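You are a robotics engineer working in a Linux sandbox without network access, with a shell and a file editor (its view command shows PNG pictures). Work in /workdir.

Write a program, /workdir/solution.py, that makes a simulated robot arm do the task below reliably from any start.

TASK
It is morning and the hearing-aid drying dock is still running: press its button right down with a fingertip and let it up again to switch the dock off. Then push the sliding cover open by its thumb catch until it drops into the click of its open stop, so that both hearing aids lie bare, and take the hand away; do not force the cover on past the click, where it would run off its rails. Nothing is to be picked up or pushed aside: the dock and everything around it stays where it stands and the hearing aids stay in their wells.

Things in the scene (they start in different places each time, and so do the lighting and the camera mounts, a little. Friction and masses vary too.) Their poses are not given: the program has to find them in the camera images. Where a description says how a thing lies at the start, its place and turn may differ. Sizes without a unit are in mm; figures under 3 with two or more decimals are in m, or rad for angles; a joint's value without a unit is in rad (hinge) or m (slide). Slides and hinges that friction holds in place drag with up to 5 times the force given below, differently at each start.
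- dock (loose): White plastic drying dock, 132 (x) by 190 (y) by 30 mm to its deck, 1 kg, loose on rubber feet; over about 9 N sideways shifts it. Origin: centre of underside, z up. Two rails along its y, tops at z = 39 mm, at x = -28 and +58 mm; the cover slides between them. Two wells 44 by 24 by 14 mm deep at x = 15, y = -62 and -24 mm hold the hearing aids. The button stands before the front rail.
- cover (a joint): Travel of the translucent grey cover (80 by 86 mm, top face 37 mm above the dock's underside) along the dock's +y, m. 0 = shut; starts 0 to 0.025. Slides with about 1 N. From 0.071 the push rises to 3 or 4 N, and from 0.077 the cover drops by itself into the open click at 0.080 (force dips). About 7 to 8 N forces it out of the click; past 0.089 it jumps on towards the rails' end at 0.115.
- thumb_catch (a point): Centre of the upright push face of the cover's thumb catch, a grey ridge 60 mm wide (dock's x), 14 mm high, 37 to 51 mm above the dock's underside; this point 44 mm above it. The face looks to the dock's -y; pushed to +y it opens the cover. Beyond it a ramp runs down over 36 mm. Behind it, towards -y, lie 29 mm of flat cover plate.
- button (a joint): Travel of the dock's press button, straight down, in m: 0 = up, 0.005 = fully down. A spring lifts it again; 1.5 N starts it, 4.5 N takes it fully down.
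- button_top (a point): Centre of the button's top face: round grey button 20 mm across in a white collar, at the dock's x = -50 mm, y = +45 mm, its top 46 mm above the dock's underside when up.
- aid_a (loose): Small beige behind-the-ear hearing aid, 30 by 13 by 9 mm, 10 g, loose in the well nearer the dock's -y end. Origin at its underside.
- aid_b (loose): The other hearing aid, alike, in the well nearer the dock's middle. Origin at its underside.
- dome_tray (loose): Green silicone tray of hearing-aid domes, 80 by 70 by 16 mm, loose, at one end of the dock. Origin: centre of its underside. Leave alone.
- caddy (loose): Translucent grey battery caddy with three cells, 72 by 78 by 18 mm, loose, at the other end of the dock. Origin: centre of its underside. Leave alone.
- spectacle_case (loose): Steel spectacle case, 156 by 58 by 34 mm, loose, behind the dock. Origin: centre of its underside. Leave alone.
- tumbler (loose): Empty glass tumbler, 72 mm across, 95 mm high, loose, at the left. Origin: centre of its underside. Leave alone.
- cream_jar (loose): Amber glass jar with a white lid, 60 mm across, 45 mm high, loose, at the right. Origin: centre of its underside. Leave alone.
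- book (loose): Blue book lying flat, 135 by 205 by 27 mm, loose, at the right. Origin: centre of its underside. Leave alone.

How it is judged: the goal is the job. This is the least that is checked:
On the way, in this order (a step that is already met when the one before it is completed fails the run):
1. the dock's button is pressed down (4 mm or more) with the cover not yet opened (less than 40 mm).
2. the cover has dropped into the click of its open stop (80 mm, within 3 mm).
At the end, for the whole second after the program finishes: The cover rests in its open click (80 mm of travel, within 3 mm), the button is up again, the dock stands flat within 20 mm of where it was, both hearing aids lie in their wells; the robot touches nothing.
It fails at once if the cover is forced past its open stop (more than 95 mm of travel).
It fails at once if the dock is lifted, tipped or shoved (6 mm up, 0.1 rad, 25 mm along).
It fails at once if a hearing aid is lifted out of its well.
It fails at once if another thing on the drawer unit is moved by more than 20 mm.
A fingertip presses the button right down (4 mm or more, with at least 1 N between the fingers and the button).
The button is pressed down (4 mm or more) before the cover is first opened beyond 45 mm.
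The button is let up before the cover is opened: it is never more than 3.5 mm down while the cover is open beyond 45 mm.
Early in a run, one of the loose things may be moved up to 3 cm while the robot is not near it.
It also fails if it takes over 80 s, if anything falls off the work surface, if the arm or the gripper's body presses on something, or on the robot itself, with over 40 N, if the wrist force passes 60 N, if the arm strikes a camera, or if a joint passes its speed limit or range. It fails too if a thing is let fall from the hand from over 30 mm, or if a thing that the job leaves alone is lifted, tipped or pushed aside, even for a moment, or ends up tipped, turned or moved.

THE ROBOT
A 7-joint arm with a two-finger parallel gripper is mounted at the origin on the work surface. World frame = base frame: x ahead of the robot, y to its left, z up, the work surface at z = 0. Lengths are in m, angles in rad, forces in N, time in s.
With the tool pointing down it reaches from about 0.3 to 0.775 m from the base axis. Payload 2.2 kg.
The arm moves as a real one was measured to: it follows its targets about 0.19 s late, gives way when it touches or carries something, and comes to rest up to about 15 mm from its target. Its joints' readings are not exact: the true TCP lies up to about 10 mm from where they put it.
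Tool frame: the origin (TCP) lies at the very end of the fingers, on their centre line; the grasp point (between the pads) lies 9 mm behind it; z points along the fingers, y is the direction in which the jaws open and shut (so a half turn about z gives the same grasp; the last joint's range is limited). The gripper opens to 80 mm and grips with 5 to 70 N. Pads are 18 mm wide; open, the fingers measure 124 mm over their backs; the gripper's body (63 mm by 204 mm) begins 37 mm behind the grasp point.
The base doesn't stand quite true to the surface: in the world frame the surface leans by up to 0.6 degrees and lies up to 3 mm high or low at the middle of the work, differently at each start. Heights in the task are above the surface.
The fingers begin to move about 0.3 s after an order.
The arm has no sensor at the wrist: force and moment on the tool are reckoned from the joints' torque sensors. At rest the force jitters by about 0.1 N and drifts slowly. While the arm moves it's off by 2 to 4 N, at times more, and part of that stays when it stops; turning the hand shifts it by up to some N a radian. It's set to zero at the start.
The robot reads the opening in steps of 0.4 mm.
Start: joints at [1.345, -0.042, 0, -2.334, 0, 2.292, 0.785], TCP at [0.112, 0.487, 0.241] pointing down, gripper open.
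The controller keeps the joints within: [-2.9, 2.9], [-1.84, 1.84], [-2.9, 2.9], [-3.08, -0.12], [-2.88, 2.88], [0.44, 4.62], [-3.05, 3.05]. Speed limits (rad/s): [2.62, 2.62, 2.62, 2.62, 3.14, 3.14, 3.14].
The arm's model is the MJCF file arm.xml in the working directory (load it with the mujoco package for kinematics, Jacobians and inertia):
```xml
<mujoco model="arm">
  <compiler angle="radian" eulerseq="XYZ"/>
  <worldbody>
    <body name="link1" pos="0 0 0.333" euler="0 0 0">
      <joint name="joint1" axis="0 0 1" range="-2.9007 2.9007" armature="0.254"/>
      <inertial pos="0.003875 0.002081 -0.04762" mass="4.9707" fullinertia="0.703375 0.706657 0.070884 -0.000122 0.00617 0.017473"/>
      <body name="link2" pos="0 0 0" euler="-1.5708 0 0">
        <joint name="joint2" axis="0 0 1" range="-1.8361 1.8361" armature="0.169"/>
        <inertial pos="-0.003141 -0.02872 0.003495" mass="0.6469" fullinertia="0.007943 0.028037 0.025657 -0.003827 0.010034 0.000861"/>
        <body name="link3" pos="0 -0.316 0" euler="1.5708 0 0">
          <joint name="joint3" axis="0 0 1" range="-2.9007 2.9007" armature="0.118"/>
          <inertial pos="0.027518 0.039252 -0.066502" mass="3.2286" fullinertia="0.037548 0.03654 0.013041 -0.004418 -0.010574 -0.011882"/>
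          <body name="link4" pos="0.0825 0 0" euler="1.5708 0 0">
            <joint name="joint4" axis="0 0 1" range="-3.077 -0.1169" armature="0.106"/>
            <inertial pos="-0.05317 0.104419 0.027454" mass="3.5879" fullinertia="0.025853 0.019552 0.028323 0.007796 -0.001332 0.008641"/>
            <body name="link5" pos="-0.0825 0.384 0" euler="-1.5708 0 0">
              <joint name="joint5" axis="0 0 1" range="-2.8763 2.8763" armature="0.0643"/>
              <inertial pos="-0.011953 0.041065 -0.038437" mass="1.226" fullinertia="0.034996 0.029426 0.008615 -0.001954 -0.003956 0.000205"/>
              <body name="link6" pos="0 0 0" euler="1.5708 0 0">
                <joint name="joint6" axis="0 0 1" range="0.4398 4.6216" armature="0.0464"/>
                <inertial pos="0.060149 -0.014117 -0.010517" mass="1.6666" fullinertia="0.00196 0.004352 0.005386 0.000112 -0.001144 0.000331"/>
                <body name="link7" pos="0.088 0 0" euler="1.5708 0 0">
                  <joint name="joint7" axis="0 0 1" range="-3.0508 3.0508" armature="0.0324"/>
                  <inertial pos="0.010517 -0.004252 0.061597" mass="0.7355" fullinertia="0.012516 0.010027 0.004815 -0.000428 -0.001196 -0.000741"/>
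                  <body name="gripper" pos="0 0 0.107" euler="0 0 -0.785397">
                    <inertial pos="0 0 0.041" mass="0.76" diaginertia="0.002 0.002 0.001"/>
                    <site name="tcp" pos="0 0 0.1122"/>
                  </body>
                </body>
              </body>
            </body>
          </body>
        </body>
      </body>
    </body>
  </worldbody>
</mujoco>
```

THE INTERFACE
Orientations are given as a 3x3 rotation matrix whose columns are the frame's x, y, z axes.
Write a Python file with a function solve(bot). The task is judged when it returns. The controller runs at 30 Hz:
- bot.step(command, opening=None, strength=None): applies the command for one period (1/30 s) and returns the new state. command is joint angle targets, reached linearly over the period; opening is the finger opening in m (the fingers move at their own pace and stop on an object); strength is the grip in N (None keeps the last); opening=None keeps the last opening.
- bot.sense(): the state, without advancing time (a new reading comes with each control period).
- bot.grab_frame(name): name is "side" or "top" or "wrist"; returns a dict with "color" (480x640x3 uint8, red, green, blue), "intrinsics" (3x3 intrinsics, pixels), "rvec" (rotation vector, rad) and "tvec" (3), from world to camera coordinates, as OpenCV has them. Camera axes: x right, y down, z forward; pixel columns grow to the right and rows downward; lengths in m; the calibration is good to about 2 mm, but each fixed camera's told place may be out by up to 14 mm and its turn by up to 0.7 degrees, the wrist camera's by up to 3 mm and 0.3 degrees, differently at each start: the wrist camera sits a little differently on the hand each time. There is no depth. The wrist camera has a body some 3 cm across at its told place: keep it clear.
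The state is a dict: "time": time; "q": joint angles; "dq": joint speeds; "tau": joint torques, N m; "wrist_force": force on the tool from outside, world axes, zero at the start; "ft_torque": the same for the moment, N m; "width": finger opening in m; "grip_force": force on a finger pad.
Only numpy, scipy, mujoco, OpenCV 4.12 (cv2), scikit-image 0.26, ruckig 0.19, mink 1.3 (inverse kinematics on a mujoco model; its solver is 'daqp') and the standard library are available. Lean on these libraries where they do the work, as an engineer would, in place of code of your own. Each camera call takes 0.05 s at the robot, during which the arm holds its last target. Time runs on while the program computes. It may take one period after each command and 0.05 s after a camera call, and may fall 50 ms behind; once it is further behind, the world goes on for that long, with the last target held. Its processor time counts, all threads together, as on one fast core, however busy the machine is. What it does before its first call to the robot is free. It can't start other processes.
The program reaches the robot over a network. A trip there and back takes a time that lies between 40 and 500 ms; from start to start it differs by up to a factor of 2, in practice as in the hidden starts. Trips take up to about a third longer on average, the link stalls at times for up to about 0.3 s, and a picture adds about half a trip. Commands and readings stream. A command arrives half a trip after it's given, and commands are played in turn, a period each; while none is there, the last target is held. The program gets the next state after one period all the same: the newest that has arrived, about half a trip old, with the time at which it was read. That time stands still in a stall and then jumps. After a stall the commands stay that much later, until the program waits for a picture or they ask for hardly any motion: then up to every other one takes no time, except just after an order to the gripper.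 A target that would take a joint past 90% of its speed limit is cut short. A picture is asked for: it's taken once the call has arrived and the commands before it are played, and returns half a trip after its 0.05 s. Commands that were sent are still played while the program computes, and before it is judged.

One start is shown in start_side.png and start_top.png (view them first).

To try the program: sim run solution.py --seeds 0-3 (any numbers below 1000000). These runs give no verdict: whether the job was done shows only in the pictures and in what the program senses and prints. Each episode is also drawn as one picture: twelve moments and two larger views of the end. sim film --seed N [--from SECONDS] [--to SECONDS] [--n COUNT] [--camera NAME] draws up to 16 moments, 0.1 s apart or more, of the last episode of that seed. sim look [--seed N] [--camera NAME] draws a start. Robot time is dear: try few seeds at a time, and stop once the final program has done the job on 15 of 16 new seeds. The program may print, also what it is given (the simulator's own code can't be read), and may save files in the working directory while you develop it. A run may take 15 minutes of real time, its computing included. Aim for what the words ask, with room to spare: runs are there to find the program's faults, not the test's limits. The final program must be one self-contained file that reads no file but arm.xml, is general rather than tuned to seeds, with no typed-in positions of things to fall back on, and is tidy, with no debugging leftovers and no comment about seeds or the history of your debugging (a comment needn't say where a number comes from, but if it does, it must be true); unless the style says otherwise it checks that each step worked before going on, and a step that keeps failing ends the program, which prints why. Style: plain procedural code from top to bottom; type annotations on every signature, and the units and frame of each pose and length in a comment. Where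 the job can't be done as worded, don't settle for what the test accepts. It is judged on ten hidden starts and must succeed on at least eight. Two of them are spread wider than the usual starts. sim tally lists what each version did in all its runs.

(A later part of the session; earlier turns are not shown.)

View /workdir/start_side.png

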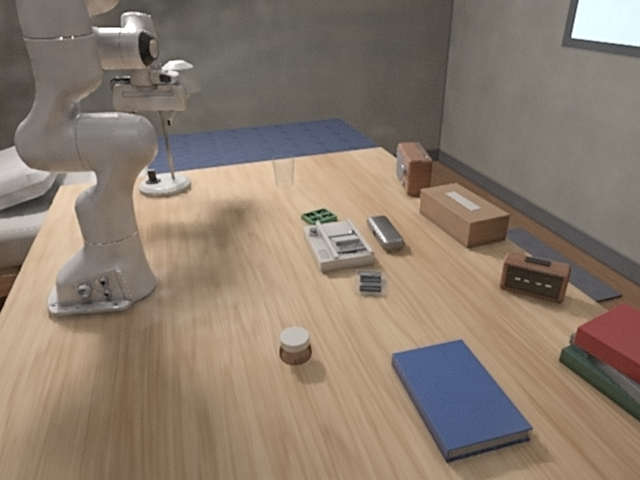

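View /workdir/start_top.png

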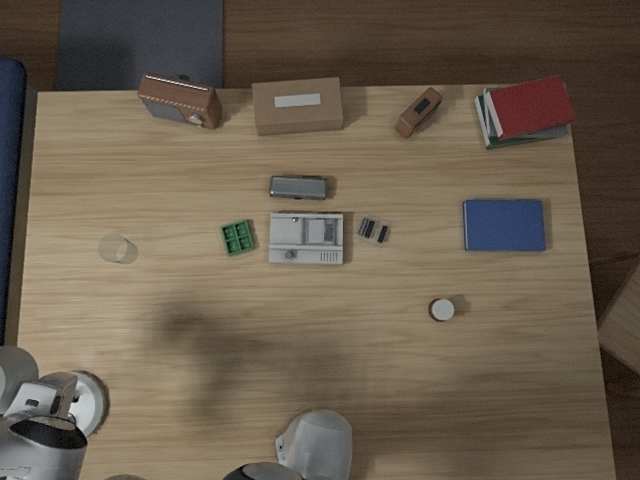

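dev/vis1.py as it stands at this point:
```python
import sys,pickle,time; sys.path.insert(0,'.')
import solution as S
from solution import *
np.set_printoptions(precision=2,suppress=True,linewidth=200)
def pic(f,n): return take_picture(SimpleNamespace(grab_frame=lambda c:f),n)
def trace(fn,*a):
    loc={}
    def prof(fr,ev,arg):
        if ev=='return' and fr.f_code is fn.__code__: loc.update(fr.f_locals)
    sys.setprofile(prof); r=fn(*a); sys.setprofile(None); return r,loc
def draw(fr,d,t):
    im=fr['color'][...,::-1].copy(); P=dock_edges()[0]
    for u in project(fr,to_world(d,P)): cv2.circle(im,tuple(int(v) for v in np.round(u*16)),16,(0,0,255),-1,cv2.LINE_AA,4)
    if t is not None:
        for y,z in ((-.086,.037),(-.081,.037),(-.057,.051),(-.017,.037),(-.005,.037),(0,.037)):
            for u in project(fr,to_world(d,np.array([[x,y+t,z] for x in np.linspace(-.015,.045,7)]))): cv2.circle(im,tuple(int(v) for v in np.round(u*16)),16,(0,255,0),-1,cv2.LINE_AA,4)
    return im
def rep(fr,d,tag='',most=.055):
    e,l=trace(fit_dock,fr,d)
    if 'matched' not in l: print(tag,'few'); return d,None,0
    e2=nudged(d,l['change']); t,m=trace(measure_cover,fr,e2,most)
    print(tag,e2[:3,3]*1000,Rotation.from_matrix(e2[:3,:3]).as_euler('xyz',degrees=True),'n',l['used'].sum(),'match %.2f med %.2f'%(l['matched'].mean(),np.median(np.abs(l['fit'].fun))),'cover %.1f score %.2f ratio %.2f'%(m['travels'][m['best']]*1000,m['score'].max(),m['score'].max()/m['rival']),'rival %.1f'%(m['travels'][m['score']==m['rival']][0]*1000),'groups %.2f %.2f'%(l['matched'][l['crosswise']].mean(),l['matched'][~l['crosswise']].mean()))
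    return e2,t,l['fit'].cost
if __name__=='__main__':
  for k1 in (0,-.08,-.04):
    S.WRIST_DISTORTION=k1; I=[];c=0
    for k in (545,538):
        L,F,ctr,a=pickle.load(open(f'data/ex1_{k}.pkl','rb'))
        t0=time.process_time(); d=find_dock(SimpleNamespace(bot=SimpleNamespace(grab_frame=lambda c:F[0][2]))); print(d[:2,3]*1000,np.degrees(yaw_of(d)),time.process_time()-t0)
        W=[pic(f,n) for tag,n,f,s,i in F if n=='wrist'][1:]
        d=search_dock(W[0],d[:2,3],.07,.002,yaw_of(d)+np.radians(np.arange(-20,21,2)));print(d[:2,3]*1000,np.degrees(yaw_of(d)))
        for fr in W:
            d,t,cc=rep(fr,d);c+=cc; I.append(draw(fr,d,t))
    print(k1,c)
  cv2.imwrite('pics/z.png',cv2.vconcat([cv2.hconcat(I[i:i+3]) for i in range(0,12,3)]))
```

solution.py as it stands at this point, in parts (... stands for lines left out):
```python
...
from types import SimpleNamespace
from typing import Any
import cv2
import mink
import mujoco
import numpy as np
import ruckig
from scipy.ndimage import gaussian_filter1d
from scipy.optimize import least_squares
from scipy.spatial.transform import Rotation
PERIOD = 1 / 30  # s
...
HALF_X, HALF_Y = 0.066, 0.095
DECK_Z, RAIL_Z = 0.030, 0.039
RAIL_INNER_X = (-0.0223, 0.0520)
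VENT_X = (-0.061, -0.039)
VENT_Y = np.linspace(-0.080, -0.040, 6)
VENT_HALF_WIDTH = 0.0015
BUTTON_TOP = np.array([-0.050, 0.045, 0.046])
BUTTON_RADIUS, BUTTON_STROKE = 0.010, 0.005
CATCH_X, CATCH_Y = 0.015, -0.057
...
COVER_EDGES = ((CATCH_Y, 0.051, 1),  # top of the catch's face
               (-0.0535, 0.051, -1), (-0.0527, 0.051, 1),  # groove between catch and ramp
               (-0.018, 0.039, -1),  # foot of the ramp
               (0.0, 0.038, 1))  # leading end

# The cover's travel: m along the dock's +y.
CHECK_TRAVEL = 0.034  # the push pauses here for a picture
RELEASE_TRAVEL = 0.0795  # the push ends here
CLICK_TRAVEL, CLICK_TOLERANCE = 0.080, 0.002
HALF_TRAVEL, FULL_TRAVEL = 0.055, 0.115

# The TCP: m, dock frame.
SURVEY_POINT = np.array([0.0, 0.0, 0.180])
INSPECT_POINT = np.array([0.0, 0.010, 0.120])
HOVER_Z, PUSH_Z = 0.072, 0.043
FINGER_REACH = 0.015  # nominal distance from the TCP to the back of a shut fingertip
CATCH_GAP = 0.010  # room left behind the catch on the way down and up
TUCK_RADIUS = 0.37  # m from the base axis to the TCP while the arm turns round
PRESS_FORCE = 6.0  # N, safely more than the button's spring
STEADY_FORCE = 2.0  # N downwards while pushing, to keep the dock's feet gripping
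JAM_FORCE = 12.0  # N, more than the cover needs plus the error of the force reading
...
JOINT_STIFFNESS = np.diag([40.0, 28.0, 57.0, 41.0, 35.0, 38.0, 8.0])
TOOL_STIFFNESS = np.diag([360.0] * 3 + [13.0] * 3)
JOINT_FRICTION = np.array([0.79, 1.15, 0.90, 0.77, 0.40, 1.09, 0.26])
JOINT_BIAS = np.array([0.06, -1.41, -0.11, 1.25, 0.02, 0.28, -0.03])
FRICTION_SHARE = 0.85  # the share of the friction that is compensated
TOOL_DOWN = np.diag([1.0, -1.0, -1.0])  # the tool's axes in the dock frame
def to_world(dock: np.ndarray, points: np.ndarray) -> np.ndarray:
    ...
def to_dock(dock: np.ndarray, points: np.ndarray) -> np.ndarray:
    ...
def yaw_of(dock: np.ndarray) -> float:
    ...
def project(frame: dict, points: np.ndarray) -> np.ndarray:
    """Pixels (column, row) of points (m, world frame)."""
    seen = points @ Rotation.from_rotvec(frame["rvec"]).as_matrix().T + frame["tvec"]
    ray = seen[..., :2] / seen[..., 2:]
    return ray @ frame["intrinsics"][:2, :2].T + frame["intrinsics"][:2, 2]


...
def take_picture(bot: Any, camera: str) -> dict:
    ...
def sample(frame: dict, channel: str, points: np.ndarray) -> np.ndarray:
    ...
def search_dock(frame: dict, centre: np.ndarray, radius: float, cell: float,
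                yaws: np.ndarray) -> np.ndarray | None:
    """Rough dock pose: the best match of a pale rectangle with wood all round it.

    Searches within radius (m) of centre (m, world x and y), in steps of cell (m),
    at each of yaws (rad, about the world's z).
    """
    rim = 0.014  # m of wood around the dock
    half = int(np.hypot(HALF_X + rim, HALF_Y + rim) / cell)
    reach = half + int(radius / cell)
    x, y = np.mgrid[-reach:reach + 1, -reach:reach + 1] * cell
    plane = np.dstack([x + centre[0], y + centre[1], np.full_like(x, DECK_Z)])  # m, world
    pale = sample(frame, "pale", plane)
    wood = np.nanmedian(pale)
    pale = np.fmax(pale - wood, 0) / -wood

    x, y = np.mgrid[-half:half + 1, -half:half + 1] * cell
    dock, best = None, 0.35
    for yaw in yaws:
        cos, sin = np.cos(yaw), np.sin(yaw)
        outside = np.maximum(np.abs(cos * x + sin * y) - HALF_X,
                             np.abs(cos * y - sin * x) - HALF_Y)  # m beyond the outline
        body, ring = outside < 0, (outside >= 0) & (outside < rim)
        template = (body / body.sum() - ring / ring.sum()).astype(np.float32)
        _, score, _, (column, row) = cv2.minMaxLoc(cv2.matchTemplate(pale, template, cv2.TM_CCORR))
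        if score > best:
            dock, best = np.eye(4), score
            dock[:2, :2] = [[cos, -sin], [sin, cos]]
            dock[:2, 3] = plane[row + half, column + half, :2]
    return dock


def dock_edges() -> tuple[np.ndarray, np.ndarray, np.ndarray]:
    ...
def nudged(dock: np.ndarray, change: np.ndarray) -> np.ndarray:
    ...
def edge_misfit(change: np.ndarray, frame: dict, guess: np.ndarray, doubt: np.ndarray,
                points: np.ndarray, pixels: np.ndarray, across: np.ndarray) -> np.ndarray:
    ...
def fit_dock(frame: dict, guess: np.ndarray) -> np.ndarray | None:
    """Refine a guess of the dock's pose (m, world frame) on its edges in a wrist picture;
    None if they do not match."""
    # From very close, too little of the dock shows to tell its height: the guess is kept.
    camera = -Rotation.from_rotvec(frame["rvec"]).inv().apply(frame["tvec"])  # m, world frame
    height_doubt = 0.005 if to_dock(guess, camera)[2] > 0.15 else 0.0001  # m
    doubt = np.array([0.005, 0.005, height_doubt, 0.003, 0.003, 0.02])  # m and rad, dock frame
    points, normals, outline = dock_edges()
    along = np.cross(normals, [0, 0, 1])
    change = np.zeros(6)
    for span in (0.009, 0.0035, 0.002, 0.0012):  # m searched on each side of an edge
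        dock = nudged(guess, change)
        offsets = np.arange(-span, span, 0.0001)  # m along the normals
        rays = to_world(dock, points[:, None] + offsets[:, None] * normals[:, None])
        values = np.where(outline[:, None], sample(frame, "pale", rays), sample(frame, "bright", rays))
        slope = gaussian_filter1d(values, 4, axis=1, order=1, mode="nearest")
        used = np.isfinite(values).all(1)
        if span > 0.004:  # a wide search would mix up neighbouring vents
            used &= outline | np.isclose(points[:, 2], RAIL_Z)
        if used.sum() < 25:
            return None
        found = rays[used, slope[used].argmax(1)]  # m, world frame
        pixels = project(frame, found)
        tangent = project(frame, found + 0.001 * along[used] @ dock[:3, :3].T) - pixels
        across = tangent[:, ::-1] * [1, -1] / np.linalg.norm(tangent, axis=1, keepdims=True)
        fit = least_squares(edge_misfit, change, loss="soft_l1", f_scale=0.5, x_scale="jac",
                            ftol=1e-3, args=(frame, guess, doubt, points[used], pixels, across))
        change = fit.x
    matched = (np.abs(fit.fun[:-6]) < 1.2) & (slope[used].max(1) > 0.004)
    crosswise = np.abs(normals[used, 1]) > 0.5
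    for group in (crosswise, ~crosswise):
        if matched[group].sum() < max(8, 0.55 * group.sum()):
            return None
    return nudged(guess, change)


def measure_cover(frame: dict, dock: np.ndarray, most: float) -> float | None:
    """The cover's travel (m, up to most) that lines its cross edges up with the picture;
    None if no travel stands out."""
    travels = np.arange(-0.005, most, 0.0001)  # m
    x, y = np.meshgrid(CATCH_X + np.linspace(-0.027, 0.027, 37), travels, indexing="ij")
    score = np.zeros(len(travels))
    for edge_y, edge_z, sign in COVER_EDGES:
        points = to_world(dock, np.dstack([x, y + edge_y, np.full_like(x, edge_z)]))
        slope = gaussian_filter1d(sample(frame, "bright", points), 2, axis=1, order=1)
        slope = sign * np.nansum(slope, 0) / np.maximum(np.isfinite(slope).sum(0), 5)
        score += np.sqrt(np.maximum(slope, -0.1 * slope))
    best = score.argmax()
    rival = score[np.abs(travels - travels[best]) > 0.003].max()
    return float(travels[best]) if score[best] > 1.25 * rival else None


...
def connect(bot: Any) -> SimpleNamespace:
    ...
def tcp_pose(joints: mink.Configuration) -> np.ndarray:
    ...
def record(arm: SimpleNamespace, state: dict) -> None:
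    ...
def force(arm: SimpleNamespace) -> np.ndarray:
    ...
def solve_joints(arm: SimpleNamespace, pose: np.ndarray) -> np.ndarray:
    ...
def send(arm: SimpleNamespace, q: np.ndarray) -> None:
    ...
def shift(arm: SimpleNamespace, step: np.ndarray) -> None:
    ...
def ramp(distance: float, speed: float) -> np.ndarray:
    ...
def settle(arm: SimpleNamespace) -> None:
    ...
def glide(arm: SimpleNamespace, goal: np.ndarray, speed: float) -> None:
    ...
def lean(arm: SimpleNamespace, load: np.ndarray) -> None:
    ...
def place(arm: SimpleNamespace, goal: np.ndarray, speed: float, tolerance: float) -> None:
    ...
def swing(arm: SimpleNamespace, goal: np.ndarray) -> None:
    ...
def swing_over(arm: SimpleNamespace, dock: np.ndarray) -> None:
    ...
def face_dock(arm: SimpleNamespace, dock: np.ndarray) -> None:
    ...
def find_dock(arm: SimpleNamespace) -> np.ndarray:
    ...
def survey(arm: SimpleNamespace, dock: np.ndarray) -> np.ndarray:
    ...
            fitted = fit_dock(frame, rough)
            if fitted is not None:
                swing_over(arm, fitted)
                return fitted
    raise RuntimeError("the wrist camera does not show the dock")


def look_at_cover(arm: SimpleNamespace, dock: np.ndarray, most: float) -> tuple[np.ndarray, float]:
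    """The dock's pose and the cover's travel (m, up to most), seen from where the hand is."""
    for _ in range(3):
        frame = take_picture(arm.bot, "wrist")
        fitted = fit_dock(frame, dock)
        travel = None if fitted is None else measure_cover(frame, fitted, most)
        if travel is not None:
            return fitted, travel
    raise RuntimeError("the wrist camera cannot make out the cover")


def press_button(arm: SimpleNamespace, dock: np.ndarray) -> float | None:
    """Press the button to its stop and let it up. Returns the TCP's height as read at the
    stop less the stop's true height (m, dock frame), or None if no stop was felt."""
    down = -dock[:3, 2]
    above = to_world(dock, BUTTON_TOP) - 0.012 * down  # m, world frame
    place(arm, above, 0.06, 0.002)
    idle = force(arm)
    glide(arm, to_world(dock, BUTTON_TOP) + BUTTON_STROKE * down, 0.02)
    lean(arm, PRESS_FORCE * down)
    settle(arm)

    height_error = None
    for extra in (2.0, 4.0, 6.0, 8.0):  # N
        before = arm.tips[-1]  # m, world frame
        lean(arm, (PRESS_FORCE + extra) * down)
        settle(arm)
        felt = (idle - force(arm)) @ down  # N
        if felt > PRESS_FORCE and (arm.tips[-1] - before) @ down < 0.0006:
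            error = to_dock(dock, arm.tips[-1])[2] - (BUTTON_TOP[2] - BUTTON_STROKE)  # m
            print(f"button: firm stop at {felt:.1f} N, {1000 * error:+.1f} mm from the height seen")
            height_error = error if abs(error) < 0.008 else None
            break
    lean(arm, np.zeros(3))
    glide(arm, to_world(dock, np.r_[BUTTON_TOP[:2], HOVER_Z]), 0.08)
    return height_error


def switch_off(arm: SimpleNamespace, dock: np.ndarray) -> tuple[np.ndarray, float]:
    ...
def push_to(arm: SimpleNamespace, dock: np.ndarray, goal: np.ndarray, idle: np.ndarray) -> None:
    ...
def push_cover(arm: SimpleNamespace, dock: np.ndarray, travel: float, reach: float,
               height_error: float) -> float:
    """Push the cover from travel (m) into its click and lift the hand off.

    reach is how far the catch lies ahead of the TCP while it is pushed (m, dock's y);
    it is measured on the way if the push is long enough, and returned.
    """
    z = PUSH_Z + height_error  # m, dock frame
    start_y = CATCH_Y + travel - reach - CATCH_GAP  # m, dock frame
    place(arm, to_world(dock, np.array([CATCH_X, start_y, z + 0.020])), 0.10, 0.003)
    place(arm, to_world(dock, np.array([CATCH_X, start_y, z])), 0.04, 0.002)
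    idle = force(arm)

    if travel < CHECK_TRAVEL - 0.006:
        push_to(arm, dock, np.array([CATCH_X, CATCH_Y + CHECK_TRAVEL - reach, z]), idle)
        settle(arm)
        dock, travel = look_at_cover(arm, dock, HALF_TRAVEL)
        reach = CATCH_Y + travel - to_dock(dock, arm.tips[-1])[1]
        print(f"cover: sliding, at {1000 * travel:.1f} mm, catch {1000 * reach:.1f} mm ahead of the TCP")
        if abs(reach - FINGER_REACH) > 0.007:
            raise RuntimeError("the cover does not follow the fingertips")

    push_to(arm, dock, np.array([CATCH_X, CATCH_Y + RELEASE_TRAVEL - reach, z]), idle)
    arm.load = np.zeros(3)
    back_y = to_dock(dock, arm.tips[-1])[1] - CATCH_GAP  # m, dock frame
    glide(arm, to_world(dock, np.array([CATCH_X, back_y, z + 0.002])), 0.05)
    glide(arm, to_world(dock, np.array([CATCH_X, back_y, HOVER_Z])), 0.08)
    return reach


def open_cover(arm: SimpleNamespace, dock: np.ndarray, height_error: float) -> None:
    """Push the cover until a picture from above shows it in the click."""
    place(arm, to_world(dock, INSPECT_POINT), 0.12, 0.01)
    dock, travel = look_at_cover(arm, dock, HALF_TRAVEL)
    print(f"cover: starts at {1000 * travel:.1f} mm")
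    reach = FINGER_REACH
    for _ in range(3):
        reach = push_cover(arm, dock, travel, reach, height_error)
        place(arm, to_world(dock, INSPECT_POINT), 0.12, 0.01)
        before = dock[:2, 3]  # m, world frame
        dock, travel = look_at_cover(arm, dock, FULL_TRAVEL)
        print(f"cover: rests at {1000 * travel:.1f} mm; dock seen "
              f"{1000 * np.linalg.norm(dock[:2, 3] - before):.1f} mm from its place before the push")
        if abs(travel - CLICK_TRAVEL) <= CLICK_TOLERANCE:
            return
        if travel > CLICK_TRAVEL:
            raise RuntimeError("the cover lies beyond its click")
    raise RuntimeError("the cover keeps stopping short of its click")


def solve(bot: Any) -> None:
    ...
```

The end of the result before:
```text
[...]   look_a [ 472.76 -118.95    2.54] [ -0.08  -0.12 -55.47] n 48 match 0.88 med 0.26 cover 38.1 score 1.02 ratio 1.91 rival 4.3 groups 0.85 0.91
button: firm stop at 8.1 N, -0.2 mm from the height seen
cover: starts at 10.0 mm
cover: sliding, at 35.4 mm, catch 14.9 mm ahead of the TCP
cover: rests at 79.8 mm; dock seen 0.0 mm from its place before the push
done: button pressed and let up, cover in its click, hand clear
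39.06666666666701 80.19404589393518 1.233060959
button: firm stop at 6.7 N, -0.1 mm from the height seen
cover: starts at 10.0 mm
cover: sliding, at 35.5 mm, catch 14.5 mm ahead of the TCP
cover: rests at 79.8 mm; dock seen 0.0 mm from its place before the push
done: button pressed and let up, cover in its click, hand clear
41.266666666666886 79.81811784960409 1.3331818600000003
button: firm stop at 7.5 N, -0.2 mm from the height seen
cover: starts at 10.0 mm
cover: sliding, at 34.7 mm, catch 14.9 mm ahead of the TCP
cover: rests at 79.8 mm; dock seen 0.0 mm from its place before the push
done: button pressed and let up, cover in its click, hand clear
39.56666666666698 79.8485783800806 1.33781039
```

```bash
cd /workdir; python - <<'EOF'
s=open('solution.py').read()
def R(a,b):
    global s
    assert s.count(a)==1,a
    s=s.replace(a,b)
R("HALF_TRAVEL, FULL_TRAVEL = 0.055, 0.115\n","# The travels searched in the pictures before, during and after the push.\nSTART_RANGE, CHECK_RANGE, FULL_RANGE = (-0.005, 0.040), (0.022, 0.048), (-0.005, 0.118)\n")
R("dock: np.ndarray, most: float) -> float | None:","dock: np.ndarray, limits: tuple[float, float]) -> float | None:")
R("def look_at_cover(arm: SimpleNamespace, dock: np.ndarray, most: float)","def look_at_cover(arm: SimpleNamespace, dock: np.ndarray,\n                  limits: tuple[float, float])")
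s=s.replace("(m, up to most)","(m, within limits)")
R("np.arange(-0.005, most, 0.0001)","np.arange(*limits, 0.0001)")
R("fitted, most)","fitted, limits)")
R("HALF_TRAVEL)\n        reach","CHECK_RANGE)\n        reach")
R("HALF_TRAVEL","START_RANGE"); R("FULL_TRAVEL","FULL_RANGE")
R('''    seen = points @ Rotation.from_rotvec(frame["rvec"]).as_matrix().T + frame["tvec"]
''','''    turn = Rotation.from_rotvec(frame["rvec"]).as_matrix()
    seen = points @ turn.T + frame["tvec"]  # m, camera frame
''')
R("-reach:reach + 1] * cell\n","-reach:reach + 1] * cell  # m from centre, world axes\n")
R("-half:half + 1] * cell\n","-half:half + 1] * cell  # m from the dock, world axes\n")
R("offsets[:, None] * normals[:, None])\n","offsets[:, None] * normals[:, None])  # m, world\n")
R("    x, y = np.meshgrid(CATCH_X","    # Sample points: m, dock frame, along the catch and for every travel.\n    x, y = np.meshgrid(CATCH_X")
R("    down = -dock[:3, 2]\n","    down = -dock[:3, 2]  # unit vector, world axes\n")
R("    reach = FINGER_REACH\n","    reach = FINGER_REACH  # m along the dock's y\n")
R("to_dock(dock, arm.tips[-1])[1]\n","to_dock(dock, arm.tips[-1])[1]  # m along the dock's y\n")
open('solution.py','w').write(s)
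EOF
sed -i "s/trace(measure_cover,fr,e2,most)/trace(measure_cover,fr,e2,(-.005,most))/" dev/vis1.py
cat solution.py; sim run solution.py --seeds 5
```

```text
"""Switch the hearing-aid dock off, then slide its cover into the open click.

The top camera finds the dock roughly; the wrist camera then fits a model of its
edges. The shut fingertips press the button until it bottoms and push the thumb
catch, and a last picture from above checks the cover's travel.

Units are m, rad, N and s unless a comment says otherwise. Frames: world (robot
base), dock (centre of its underside, the cover opens along +y) and tool (TCP).
A pose is a 4x4 matrix; "dock" is always the dock's pose in the world frame.
"""
from types import SimpleNamespace
from typing import Any

import cv2
import mink
import mujoco
import numpy as np
import ruckig
from scipy.ndimage import gaussian_filter1d
from scipy.optimize import least_squares
from scipy.spatial.transform import Rotation

PERIOD = 1 / 30  # s

# The dock: m, dock frame, cover shut.
HALF_X, HALF_Y = 0.066, 0.095
DECK_Z, RAIL_Z = 0.030, 0.039
RAIL_INNER_X = (-0.0223, 0.0520)
VENT_X = (-0.061, -0.039)
VENT_Y = np.linspace(-0.080, -0.040, 6)
VENT_HALF_WIDTH = 0.0015
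BUTTON_TOP = np.array([-0.050, 0.045, 0.046])
BUTTON_RADIUS, BUTTON_STROKE = 0.010, 0.005
CATCH_X, CATCH_Y = 0.015, -0.057
# Edges across the cover: y, z, and the usual sign of the change in brightness along +y.
COVER_EDGES = ((CATCH_Y, 0.051, 1),  # top of the catch's face
               (-0.0535, 0.051, -1), (-0.0527, 0.051, 1),  # groove between catch and ramp
               (-0.018, 0.039, -1),  # foot of the ramp
               (0.0, 0.038, 1))  # leading end

# The cover's travel: m along the dock's +y.
CHECK_TRAVEL = 0.034  # the push pauses here for a picture
RELEASE_TRAVEL = 0.0795  # the push ends here
CLICK_TRAVEL, CLICK_TOLERANCE = 0.080, 0.002
# The travels searched in the pictures before, during and after the push.
START_RANGE, CHECK_RANGE, FULL_RANGE = (-0.005, 0.040), (0.022, 0.048), (-0.005, 0.118)

# The TCP: m, dock frame.
SURVEY_POINT = np.array([0.0, 0.0, 0.180])
INSPECT_POINT = np.array([0.0, 0.010, 0.120])
HOVER_Z, PUSH_Z = 0.072, 0.043
FINGER_REACH = 0.015  # nominal distance from the TCP to the back of a shut fingertip
CATCH_GAP = 0.010  # room left behind the catch on the way down and up

TUCK_RADIUS = 0.37  # m from the base axis to the TCP while the arm turns round
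PRESS_FORCE = 6.0  # N, safely more than the button's spring
STEADY_FORCE = 2.0  # N downwards while pushing, to keep the dock's feet gripping
JAM_FORCE = 12.0  # N, more than the cover needs plus the error of the force reading

# Fitted model of the arm's servo: stiffness in N m/rad and N/m, torques in N m.
JOINT_STIFFNESS = np.diag([40.0, 28.0, 57.0, 41.0, 35.0, 38.0, 8.0])
TOOL_STIFFNESS = np.diag([360.0] * 3 + [13.0] * 3)
JOINT_FRICTION = np.array([0.79, 1.15, 0.90, 0.77, 0.40, 1.09, 0.26])
JOINT_BIAS = np.array([0.06, -1.41, -0.11, 1.25, 0.02, 0.28, -0.03])
FRICTION_SHARE = 0.85  # the share of the friction that is compensated

TOOL_DOWN = np.diag([1.0, -1.0, -1.0])  # the tool's axes in the dock frame


# ---------------------------------------------------------------- geometry

def to_world(dock: np.ndarray, points: np.ndarray) -> np.ndarray:
    """Points (m) from the dock frame to the world frame."""
    return points @ dock[:3, :3].T + dock[:3, 3]


def to_dock(dock: np.ndarray, points: np.ndarray) -> np.ndarray:
    """Points (m) from the world frame to the dock frame."""
    return (points - dock[:3, 3]) @ dock[:3, :3]


def yaw_of(dock: np.ndarray) -> float:
    """The dock's turn (rad) about the world's z axis."""
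    return float(np.arctan2(dock[1, 0], dock[0, 0]))


def project(frame: dict, points: np.ndarray) -> np.ndarray:
    """Pixels (column, row) of points (m, world frame)."""
    turn = Rotation.from_rotvec(frame["rvec"]).as_matrix()
    seen = points @ turn.T + frame["tvec"]  # m, camera frame
    ray = seen[..., :2] / seen[..., 2:]
    return ray @ frame["intrinsics"][:2, :2].T + frame["intrinsics"][:2, 2]


# ---------------------------------------------------------------- vision

def take_picture(bot: Any, camera: str) -> dict:
    """A frame with two more channels: log brightness, and paleness (low on wood)."""
    frame = {key: np.array(value) for key, value in bot.grab_frame(camera).items()}
    red, green, blue = cv2.split(frame["color"].astype(np.float32) + 8)
    frame["bright"] = np.log(red + green + blue)
    frame["pale"] = -np.abs(np.log(red / blue))
    if camera == "wrist":
        fingers = np.s_[378:, 215:480]  # pixels that the shut fingers may cover
        frame["bright"][fingers] = frame["pale"][fingers] = np.nan
    return frame


def sample(frame: dict, channel: str, points: np.ndarray) -> np.ndarray:
    """A channel's values at a 2-D array of points (m, world frame); NaN where unseen."""
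    pixels = project(frame, points).astype(np.float32)
    return cv2.remap(frame[channel], pixels, None, cv2.INTER_LINEAR, borderValue=np.nan)


def search_dock(frame: dict, centre: np.ndarray, radius: float, cell: float,
                yaws: np.ndarray) -> np.ndarray | None:
    """Rough dock pose: the best match of a pale rectangle with wood all round it.

    Searches within radius (m) of centre (m, world x and y), in steps of cell (m),
    at each of yaws (rad, about the world's z).
    """
    rim = 0.014  # m of wood around the dock
    half = int(np.hypot(HALF_X + rim, HALF_Y + rim) / cell)
    reach = half + int(radius / cell)
    x, y = np.mgrid[-reach:reach + 1, -reach:reach + 1] * cell  # m from centre, world axes
    plane = np.dstack([x + centre[0], y + centre[1], np.full_like(x, DECK_Z)])  # m, world
    pale = sample(frame, "pale", plane)
    wood = np.nanmedian(pale)
    pale = np.fmax(pale - wood, 0) / -wood

    x, y = np.mgrid[-half:half + 1, -half:half + 1] * cell  # m from the dock, world axes
    dock, best = None, 0.35
    for yaw in yaws:
        cos, sin = np.cos(yaw), np.sin(yaw)
        outside = np.maximum(np.abs(cos * x + sin * y) - HALF_X,
                             np.abs(cos * y - sin * x) - HALF_Y)  # m beyond the outline
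        body, ring = outside < 0, (outside >= 0) & (outside < rim)
        template = (body / body.sum() - ring / ring.sum()).astype(np.float32)
        _, score, _, (column, row) = cv2.minMaxLoc(cv2.matchTemplate(pale, template, cv2.TM_CCORR))
        if score > best:
            dock, best = np.eye(4), score
            dock[:2, :2] = [[cos, -sin], [sin, cos]]
            dock[:2, 3] = plane[row + half, column + half, :2]
    return dock


def dock_edges() -> tuple[np.ndarray, np.ndarray, np.ndarray]:
    """Points (m, dock frame) on the dock's edges, their unit normals towards the
    paler or brighter side, and whether each belongs to the outline against the wood."""
    # Each line: start, end (m, dock frame), normal, number of points, outline or not.
    lines = [((-HALF_X, -0.091, DECK_Z), (-HALF_X, 0.026, DECK_Z), (1, 0, 0), 24, True),
             ((-HALF_X, 0.066, DECK_Z), (-HALF_X, 0.091, DECK_Z), (1, 0, 0), 8, True)]
    for side, rail_x in zip((-1, 1), RAIL_INNER_X):
        end_y = side * HALF_Y
        lines += [((-0.063, end_y, DECK_Z), (-0.045, end_y, DECK_Z), (0, -side, 0), 8, True),
                  ((-0.018, end_y, DECK_Z), (0.044, end_y, DECK_Z), (0, -side, 0), 22, True),
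                  ((-0.030, end_y, RAIL_Z), (-0.024, end_y, RAIL_Z), (0, -side, 0), 4, True),
                  ((0.054, end_y, RAIL_Z), (0.060, end_y, RAIL_Z), (0, -side, 0), 4, True),
                  ((rail_x, -0.088, RAIL_Z), (rail_x, 0.088, RAIL_Z), (side, 0, 0), 30, False)]
        for vent_y in VENT_Y + side * VENT_HALF_WIDTH:
            lines.append(((VENT_X[0] + 0.003, vent_y, DECK_Z), (VENT_X[1] - 0.005, vent_y, DECK_Z),
                          (0, side, 0), 3, False))
    lines.append(((VENT_X[0], VENT_Y[0], DECK_Z), (VENT_X[0], VENT_Y[-1], DECK_Z),
                  (-1, 0, 0), len(VENT_Y), False))
    edges = [(point, normal, outline) for start, end, normal, count, outline in lines
             for point in np.linspace(start, end, count)]
    for angle in np.radians(np.linspace(100, 260, 20)):
        normal = np.array([np.cos(angle), np.sin(angle), 0])
        edges.append((BUTTON_TOP + BUTTON_RADIUS * normal, normal, False))
    points, normals, outline = zip(*edges)
    return np.array(points), np.array(normals), np.array(outline)


def nudged(dock: np.ndarray, change: np.ndarray) -> np.ndarray:
    """The pose shifted by change[:3] (m) and turned by change[3:] (rad), dock frame."""
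    step = np.eye(4)
    step[:3, :3], step[:3, 3] = Rotation.from_rotvec(change[3:]).as_matrix(), change[:3]
    return dock @ step


def edge_misfit(change: np.ndarray, frame: dict, guess: np.ndarray, doubt: np.ndarray,
                points: np.ndarray, pixels: np.ndarray, across: np.ndarray) -> np.ndarray:
    """Pixel distances of edge points (m, dock frame) from the pixels where they were
    found, followed by six terms that hold the pose near the guess."""
    offsets = project(frame, to_world(nudged(guess, change), points)) - pixels
    return np.r_[(offsets * across).sum(1), change / doubt]


def fit_dock(frame: dict, guess: np.ndarray) -> np.ndarray | None:
    """Refine a guess of the dock's pose (m, world frame) on its edges in a wrist picture;
    None if they do not match."""
    # From very close, too little of the dock shows to tell its height: the guess is kept.
    camera = -Rotation.from_rotvec(frame["rvec"]).inv().apply(frame["tvec"])  # m, world frame
    height_doubt = 0.005 if to_dock(guess, camera)[2] > 0.15 else 0.0001  # m
    doubt = np.array([0.005, 0.005, height_doubt, 0.003, 0.003, 0.02])  # m and rad, dock frame
    points, normals, outline = dock_edges()
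    along = np.cross(normals, [0, 0, 1])
    change = np.zeros(6)
    for span in (0.009, 0.0035, 0.002, 0.0012):  # m searched on each side of an edge
        dock = nudged(guess, change)
        offsets = np.arange(-span, span, 0.0001)  # m along the normals
        rays = to_world(dock, points[:, None] + offsets[:, None] * normals[:, None])  # m, world
        values = np.where(outline[:, None], sample(frame, "pale", rays), sample(frame, "bright", rays))
        slope = gaussian_filter1d(values, 4, axis=1, order=1, mode="nearest")
        used = np.isfinite(values).all(1)
        if span > 0.004:  # a wide search would mix up neighbouring vents
            used &= outline | np.isclose(points[:, 2], RAIL_Z)
        if used.sum() < 25:
            return None
        found = rays[used, slope[used].argmax(1)]  # m, world frame
        pixels = project(frame, found)
        tangent = project(frame, found + 0.001 * along[used] @ dock[:3, :3].T) - pixels
        across = tangent[:, ::-1] * [1, -1] / np.linalg.norm(tangent, axis=1, keepdims=True)
        fit = least_squares(edge_misfit, change, loss="soft_l1", f_scale=0.5, x_scale="jac",
                            ftol=1e-3, args=(frame, guess, doubt, points[used], pixels, across))
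        change = fit.x
    matched = (np.abs(fit.fun[:-6]) < 1.2) & (slope[used].max(1) > 0.004)
    crosswise = np.abs(normals[used, 1]) > 0.5
    for group in (crosswise, ~crosswise):
        if matched[group].sum() < max(8, 0.55 * group.sum()):
            return None
    return nudged(guess, change)


def measure_cover(frame: dict, dock: np.ndarray, limits: tuple[float, float]) -> float | None:
    """The cover's travel (m, within limits) that lines its cross edges up with the picture;
    None if no travel stands out."""
    travels = np.arange(*limits, 0.0001)  # m
    # Sample points: m, dock frame, along the catch and for every travel.
    x, y = np.meshgrid(CATCH_X + np.linspace(-0.027, 0.027, 37), travels, indexing="ij")
    score = np.zeros(len(travels))
    for edge_y, edge_z, sign in COVER_EDGES:
        points = to_world(dock, np.dstack([x, y + edge_y, np.full_like(x, edge_z)]))
        slope = gaussian_filter1d(sample(frame, "bright", points), 2, axis=1, order=1)
        slope = sign * np.nansum(slope, 0) / np.maximum(np.isfinite(slope).sum(0), 5)
        score += np.sqrt(np.maximum(slope, -0.1 * slope))
    best = score.argmax()
    rival = score[np.abs(travels - travels[best]) > 0.003].max()
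    return float(travels[best]) if score[best] > 1.25 * rival else None


# ---------------------------------------------------------------- motion

def connect(bot: Any) -> SimpleNamespace:
    """What the motion functions share: the robot, its model, plan and readings."""
    model = mujoco.MjModel.from_xml_path("arm.xml")
    arm = SimpleNamespace(
        bot=bot, model=model,
        plan=mink.Configuration(model),  # the joint angles aimed for
        sensed=mink.Configuration(model),  # the joint angles last read
        slip=np.zeros(7),  # -1..1: the direction in which each joint was last driven
        boost=np.zeros(7),  # slip, smoothed
        trim=np.zeros(3),  # m, world frame: added to goals to cancel the servo's offset
        load=np.zeros(3),  # N, world axes: the force that the tool is to exert
        times=[], tips=[], forces=[])  # readings: s; TCP in m and force in N, world frame
    state = bot.sense()
    arm.plan.update(np.array(state["q"]))
    arm.aim = tcp_pose(arm.plan)  # the TCP pose aimed for: m, world frame
    record(arm, state)
    return arm


def tcp_pose(joints: mink.Configuration) -> np.ndarray:
    """The TCP's pose (m, world frame)."""
    return joints.get_transform_frame_to_world("tcp", "site").as_matrix()


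def record(arm: SimpleNamespace, state: dict) -> None:
    """Add a state to the readings."""
    arm.sensed.update(np.array(state["q"]))
    arm.times.append(state["time"])
    arm.tips.append(tcp_pose(arm.sensed)[:3, 3])
    arm.forces.append(np.array(state["wrist_force"]))


def force(arm: SimpleNamespace) -> np.ndarray:
    """The recent force on the tool (N, world axes)."""
    return np.median(arm.forces[-7:], axis=0)


def solve_joints(arm: SimpleNamespace, pose: np.ndarray) -> np.ndarray:
    """Joint angles (rad) for a TCP pose (m, world frame), with joints 3 and 5 kept at 0."""
    joints = mink.Configuration(arm.model, arm.plan.q)
    reach = mink.FrameTask("tcp", "site", position_cost=1.0, orientation_cost=0.3, lm_damping=1.0)
    reach.set_target(mink.SE3.from_matrix(pose))
    upright = mink.PostureTask(arm.model, cost=[0, 0, 10, 0, 10, 0, 0])
    upright.set_target(np.zeros(7))
    for _ in range(100):
        joints.integrate_inplace(mink.solve_ik(joints, [reach, upright], 1.0, "daqp", 1e-9), 1.0)
        if np.linalg.norm(reach.compute_error(joints) * reach.cost) < 2e-4:
            return joints.q
    raise RuntimeError("the dock is out of the arm's reach")


def send(arm: SimpleNamespace, q: np.ndarray) -> None:
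    """Aim for joint angles q (rad) for one period, leading them to overcome joint friction."""
    arm.slip = np.clip(arm.slip + (q - arm.plan.q) / 0.0005, -1, 1)
    arm.boost += np.clip(arm.slip - arm.boost, -0.35, 0.35)
    arm.plan.update(q)
    jacobian = arm.plan.get_frame_jacobian("tcp", "site")  # tool axes
    stiffness = JOINT_STIFFNESS + jacobian.T @ TOOL_STIFFNESS @ jacobian
    torque = FRICTION_SHARE * JOINT_FRICTION * arm.boost + JOINT_BIAS
    torque += jacobian[:3].T @ (arm.load @ tcp_pose(arm.plan)[:3, :3])
    record(arm, arm.bot.step(q + np.linalg.solve(stiffness, torque)))


def shift(arm: SimpleNamespace, step: np.ndarray) -> None:
    """Move the TCP's aim by step (m, world frame) in one period."""
    arm.aim[:3, 3] += step
    send(arm, solve_joints(arm, arm.aim))


def ramp(distance: float, speed: float) -> np.ndarray:
    """Shares (0..1) of a smooth move at each period; distance and speed in m or in rad."""
    move = ruckig.InputParameter(1)
    move.current_position, move.target_position = [0.0], [max(distance, 1e-4)]
    move.max_velocity, move.max_acceleration, move.max_jerk = [speed], [2.5 * speed], [12 * speed]
    move.minimum_duration = 0.4
    path = ruckig.Trajectory(1)
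    ruckig.Ruckig(1).calculate(move, path)
    times = np.linspace(0, path.duration, int(path.duration / PERIOD) + 2)
    return np.array([path.at_time(time)[0][0] for time in times]) / move.target_position[0]


def settle(arm: SimpleNamespace) -> None:
    """Hold the aim until the delayed readings show the TCP at rest."""
    start = arm.times[-1]
    while arm.times[-1] < start + 2.5:
        send(arm, arm.plan.q)
        earlier = np.searchsorted(arm.times, arm.times[-1] - 0.15) - 1
        if arm.times[-1] > start + 0.55 and np.linalg.norm(arm.tips[-1] - arm.tips[earlier]) < 0.0002:
            return


def glide(arm: SimpleNamespace, goal: np.ndarray, speed: float) -> None:
    """Send the TCP straight to goal (m, world frame) at up to speed (m/s), without waiting."""
    way = goal + arm.trim - arm.aim[:3, 3]  # m, world frame
    for share in np.diff(ramp(np.linalg.norm(way), speed)):
        shift(arm, share * way)


def lean(arm: SimpleNamespace, load: np.ndarray) -> None:
    """Change the force that the tool exerts gradually to load (N, world axes)."""
    periods = 2 + int(np.linalg.norm(load - arm.load) / 0.3)
    for value in np.linspace(arm.load, load, periods):
        arm.load = value
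        send(arm, arm.plan.q)


def place(arm: SimpleNamespace, goal: np.ndarray, speed: float, tolerance: float) -> None:
    """Bring the TCP to rest in free space within tolerance (m) of goal (m, world frame)."""
    for _ in range(4):
        glide(arm, goal, speed)
        settle(arm)
        error = goal - arm.tips[-1]  # m, world frame
        arm.trim += 0.8 * error
        if np.linalg.norm(error) < tolerance:
            return
        if np.linalg.norm(arm.trim) > 0.02:
            break
    if np.linalg.norm(error) > 2 * tolerance:
        raise RuntimeError(f"the hand stays {1000 * np.linalg.norm(error):.0f} mm from its goal")


def swing(arm: SimpleNamespace, goal: np.ndarray) -> None:
    """Move in joint space to the angles goal (rad), without waiting."""
    start = arm.plan.q  # rad
    for share in ramp(np.abs(goal - start).max(), 0.7):
        send(arm, start + share * (goal - start))
    arm.aim = tcp_pose(arm.plan)


def swing_over(arm: SimpleNamespace, dock: np.ndarray) -> None:
    """Swing to the survey point, with the hand upright and square to the dock."""
    pose = np.eye(4)  # of the TCP: m, world frame
    pose[:3, :3] = Rotation.from_euler("z", yaw_of(dock)).as_matrix() @ TOOL_DOWN
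    pose[:3, 3] = to_world(dock, SURVEY_POINT)
    swing(arm, solve_joints(arm, pose))


def face_dock(arm: SimpleNamespace, dock: np.ndarray) -> None:
    """Draw the hand in, clear of the lamp beside the start pose, and turn the arm to the dock."""
    tucked = arm.aim[:3, 3].copy()  # m, world frame
    tucked[:2] *= TUCK_RADIUS / np.linalg.norm(tucked[:2])
    place(arm, tucked, 0.15, 0.015)
    swing(arm, np.r_[np.arctan2(dock[1, 3], dock[0, 3]), arm.plan.q[1:]])


# ---------------------------------------------------------------- the job

def find_dock(arm: SimpleNamespace) -> np.ndarray:
    """The dock's rough pose from the top camera, its button side towards the robot."""
    workspace = np.array([0.5, 0.0])  # m, world frame: the middle of the arm's reach
    for _ in range(3):
        dock = search_dock(take_picture(arm.bot, "top"), workspace, 0.36, 0.004,
                           np.radians(np.arange(-90, 90, 4)))
        if dock is not None:
            return dock
    raise RuntimeError("the top camera does not show the dock")


def survey(arm: SimpleNamespace, dock: np.ndarray) -> np.ndarray:
    """The dock's pose from high above, allowing for its having been moved a little."""
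    for _ in range(3):
        swing_over(arm, dock)
        settle(arm)
        frame = take_picture(arm.bot, "wrist")
        rough = search_dock(frame, dock[:2, 3], 0.07, 0.002,
                            yaw_of(dock) + np.radians(np.arange(-20, 21, 2)))
        if rough is not None:
            dock = rough
            fitted = fit_dock(frame, rough)
            if fitted is not None:
                swing_over(arm, fitted)
                return fitted
    raise RuntimeError("the wrist camera does not show the dock")


def look_at_cover(arm: SimpleNamespace, dock: np.ndarray,
                  limits: tuple[float, float]) -> tuple[np.ndarray, float]:
    """The dock's pose and the cover's travel (m, within limits), seen from where the hand is."""
    for _ in range(3):
        frame = take_picture(arm.bot, "wrist")
        fitted = fit_dock(frame, dock)
        travel = None if fitted is None else measure_cover(frame, fitted, limits)
        if travel is not None:
            return fitted, travel
    raise RuntimeError("the wrist camera cannot make out the cover")


def press_button(arm: SimpleNamespace, dock: np.ndarray) -> float | None:
    """Press the button to its stop and let it up. Returns the TCP's height as read at the
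    stop less the stop's true height (m, dock frame), or None if no stop was felt."""
    down = -dock[:3, 2]  # unit vector, world axes
    above = to_world(dock, BUTTON_TOP) - 0.012 * down  # m, world frame
    place(arm, above, 0.06, 0.002)
    idle = force(arm)
    glide(arm, to_world(dock, BUTTON_TOP) + BUTTON_STROKE * down, 0.02)
    lean(arm, PRESS_FORCE * down)
    settle(arm)

    height_error = None
    for extra in (2.0, 4.0, 6.0, 8.0):  # N
        before = arm.tips[-1]  # m, world frame
        lean(arm, (PRESS_FORCE + extra) * down)
        settle(arm)
        felt = (idle - force(arm)) @ down  # N
        if felt > PRESS_FORCE and (arm.tips[-1] - before) @ down < 0.0006:
            error = to_dock(dock, arm.tips[-1])[2] - (BUTTON_TOP[2] - BUTTON_STROKE)  # m
            print(f"button: firm stop at {felt:.1f} N, {1000 * error:+.1f} mm from the height seen")
            height_error = error if abs(error) < 0.008 else None
            break
    lean(arm, np.zeros(3))
    glide(arm, to_world(dock, np.r_[BUTTON_TOP[:2], HOVER_Z]), 0.08)
    return height_error


def switch_off(arm: SimpleNamespace, dock: np.ndarray) -> tuple[np.ndarray, float]:
    """Locate and press the button. Returns the dock's pose and the TCP's height error (m)."""
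    for _ in range(3):
        dock = survey(arm, dock)
        place(arm, to_world(dock, np.r_[BUTTON_TOP[:2], HOVER_Z]), 0.12, 0.006)
        if arm.bot.sense()["width"] > 0.003:
            raise RuntimeError("the fingers have not shut")
        close_up = fit_dock(take_picture(arm.bot, "wrist"), dock)
        height_error = None if close_up is None else press_button(arm, close_up)
        if height_error is not None:
            return close_up, height_error
    raise RuntimeError("the button could not be pressed to its stop")


def push_to(arm: SimpleNamespace, dock: np.ndarray, goal: np.ndarray, idle: np.ndarray) -> None:
    """Push along the dock's +y until the TCP is read at goal (m, dock frame), slowing on the
    way and steering to the goal's x and z. Ends early at a stop just short of the goal, or on
    a jam, judged from the aim's lead and from the force over idle (N, world axes)."""
    near_time = 0.0  # s spent within 3 mm of the goal
    while near_time < 0.55:
        error = goal - to_dock(dock, arm.tips[-1])  # m, dock frame
        lead = (arm.aim[:3, 3] - arm.trim - arm.tips[-1]) @ dock[:3, 1]  # m
        speed = np.clip(0.9 * (error[1] - 0.007), 0.004, 0.025)  # m/s
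        if error[1] <= 0 or lead > 0.022 + speed or (idle - force(arm)) @ dock[:3, 1] > JAM_FORCE:
            return
        if error[1] < 0.003:
            near_time += PERIOD
        # The fingertips stick to the catch, so steering out small errors would only tug the dock.
        steer = 0.7 * (error - np.clip(error, -0.003, 0.003))  # m/s, dock frame
        if lead > speed:
            arm.load += 0.05 * (-STEADY_FORCE * dock[:3, 2] - arm.load)
        shift(arm, dock[:3, :3] @ [steer[0], speed, steer[2]] * PERIOD)


def push_cover(arm: SimpleNamespace, dock: np.ndarray, travel: float, reach: float,
               height_error: float) -> float:
    """Push the cover from travel (m) into its click and lift the hand off.

    reach is how far the catch lies ahead of the TCP while it is pushed (m, dock's y);
    it is measured on the way if the push is long enough, and returned.
    """
    z = PUSH_Z + height_error  # m, dock frame
    start_y = CATCH_Y + travel - reach - CATCH_GAP  # m, dock frame
    place(arm, to_world(dock, np.array([CATCH_X, start_y, z + 0.020])), 0.10, 0.003)
    place(arm, to_world(dock, np.array([CATCH_X, start_y, z])), 0.04, 0.002)
    idle = force(arm)

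    if travel < CHECK_TRAVEL - 0.006:
        push_to(arm, dock, np.array([CATCH_X, CATCH_Y + CHECK_TRAVEL - reach, z]), idle)
        settle(arm)
        dock, travel = look_at_cover(arm, dock, CHECK_RANGE)
        reach = CATCH_Y + travel - to_dock(dock, arm.tips[-1])[1]  # m along the dock's y
        print(f"cover: sliding, at {1000 * travel:.1f} mm, catch {1000 * reach:.1f} mm ahead of the TCP")
        if abs(reach - FINGER_REACH) > 0.007:
            raise RuntimeError("the cover does not follow the fingertips")

    push_to(arm, dock, np.array([CATCH_X, CATCH_Y + RELEASE_TRAVEL - reach, z]), idle)
    arm.load = np.zeros(3)
    back_y = to_dock(dock, arm.tips[-1])[1] - CATCH_GAP  # m, dock frame
    glide(arm, to_world(dock, np.array([CATCH_X, back_y, z + 0.002])), 0.05)
    glide(arm, to_world(dock, np.array([CATCH_X, back_y, HOVER_Z])), 0.08)
    return reach


def open_cover(arm: SimpleNamespace, dock: np.ndarray, height_error: float) -> None:
    """Push the cover until a picture from above shows it in the click."""
    place(arm, to_world(dock, INSPECT_POINT), 0.12, 0.01)
    dock, travel = look_at_cover(arm, dock, START_RANGE)
    print(f"cover: starts at {1000 * travel:.1f} mm")
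    reach = FINGER_REACH  # m along the dock's y
    for _ in range(3):
        reach = push_cover(arm, dock, travel, reach, height_error)
        place(arm, to_world(dock, INSPECT_POINT), 0.12, 0.01)
        before = dock[:2, 3]  # m, world frame
        dock, travel = look_at_cover(arm, dock, FULL_RANGE)
        print(f"cover: rests at {1000 * travel:.1f} mm; dock seen "
              f"{1000 * np.linalg.norm(dock[:2, 3] - before):.1f} mm from its place before the push")
        if abs(travel - CLICK_TRAVEL) <= CLICK_TOLERANCE:
            return
        if travel > CLICK_TRAVEL:
            raise RuntimeError("the cover lies beyond its click")
    raise RuntimeError("the cover keeps stopping short of its click")


def solve(bot: Any) -> None:
    """Do the job, or print why it was given up."""
    arm = connect(bot)
    bot.step(arm.plan.q, opening=0.0, strength=40.0)
    try:
        dock = find_dock(arm)
        face_dock(arm, dock)
        dock, height_error = switch_off(arm, dock)
        open_cover(arm, dock, height_error)
        print("done: button pressed and let up, cover in its click, hand clear")
    except RuntimeError as reason:
        print(f"gave up: {reason}")
        if arm.tips[-1][2] < INSPECT_POINT[2]:
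            arm.load = np.zeros(3)
            glide(arm, arm.tips[-1], 0.05)
            glide(arm, np.r_[arm.tips[-1][:2], INSPECT_POINT[2]], 0.08)
seed 5: ran (41.42 s)
  peaks (forces smoothed over 0.04 s; joint_speed as a share of its limit): {'wrist_N': 9.03, 'joint_speed': 0.28}
  printed:
    button: firm stop at 9.4 N, -0.5 mm from the height seen
    cover: starts at 16.5 mm
    cover: sliding, at 34.6 mm, catch 14.8 mm ahead of the TCP
    cover: rests at 79.3 mm; dock seen 0.1 mm from its place before the push
    done: button pressed and let up, cover in its click, hand clear
seed 5 drawn, picture: /workdir/pics/film_10_5.png
1 run
```

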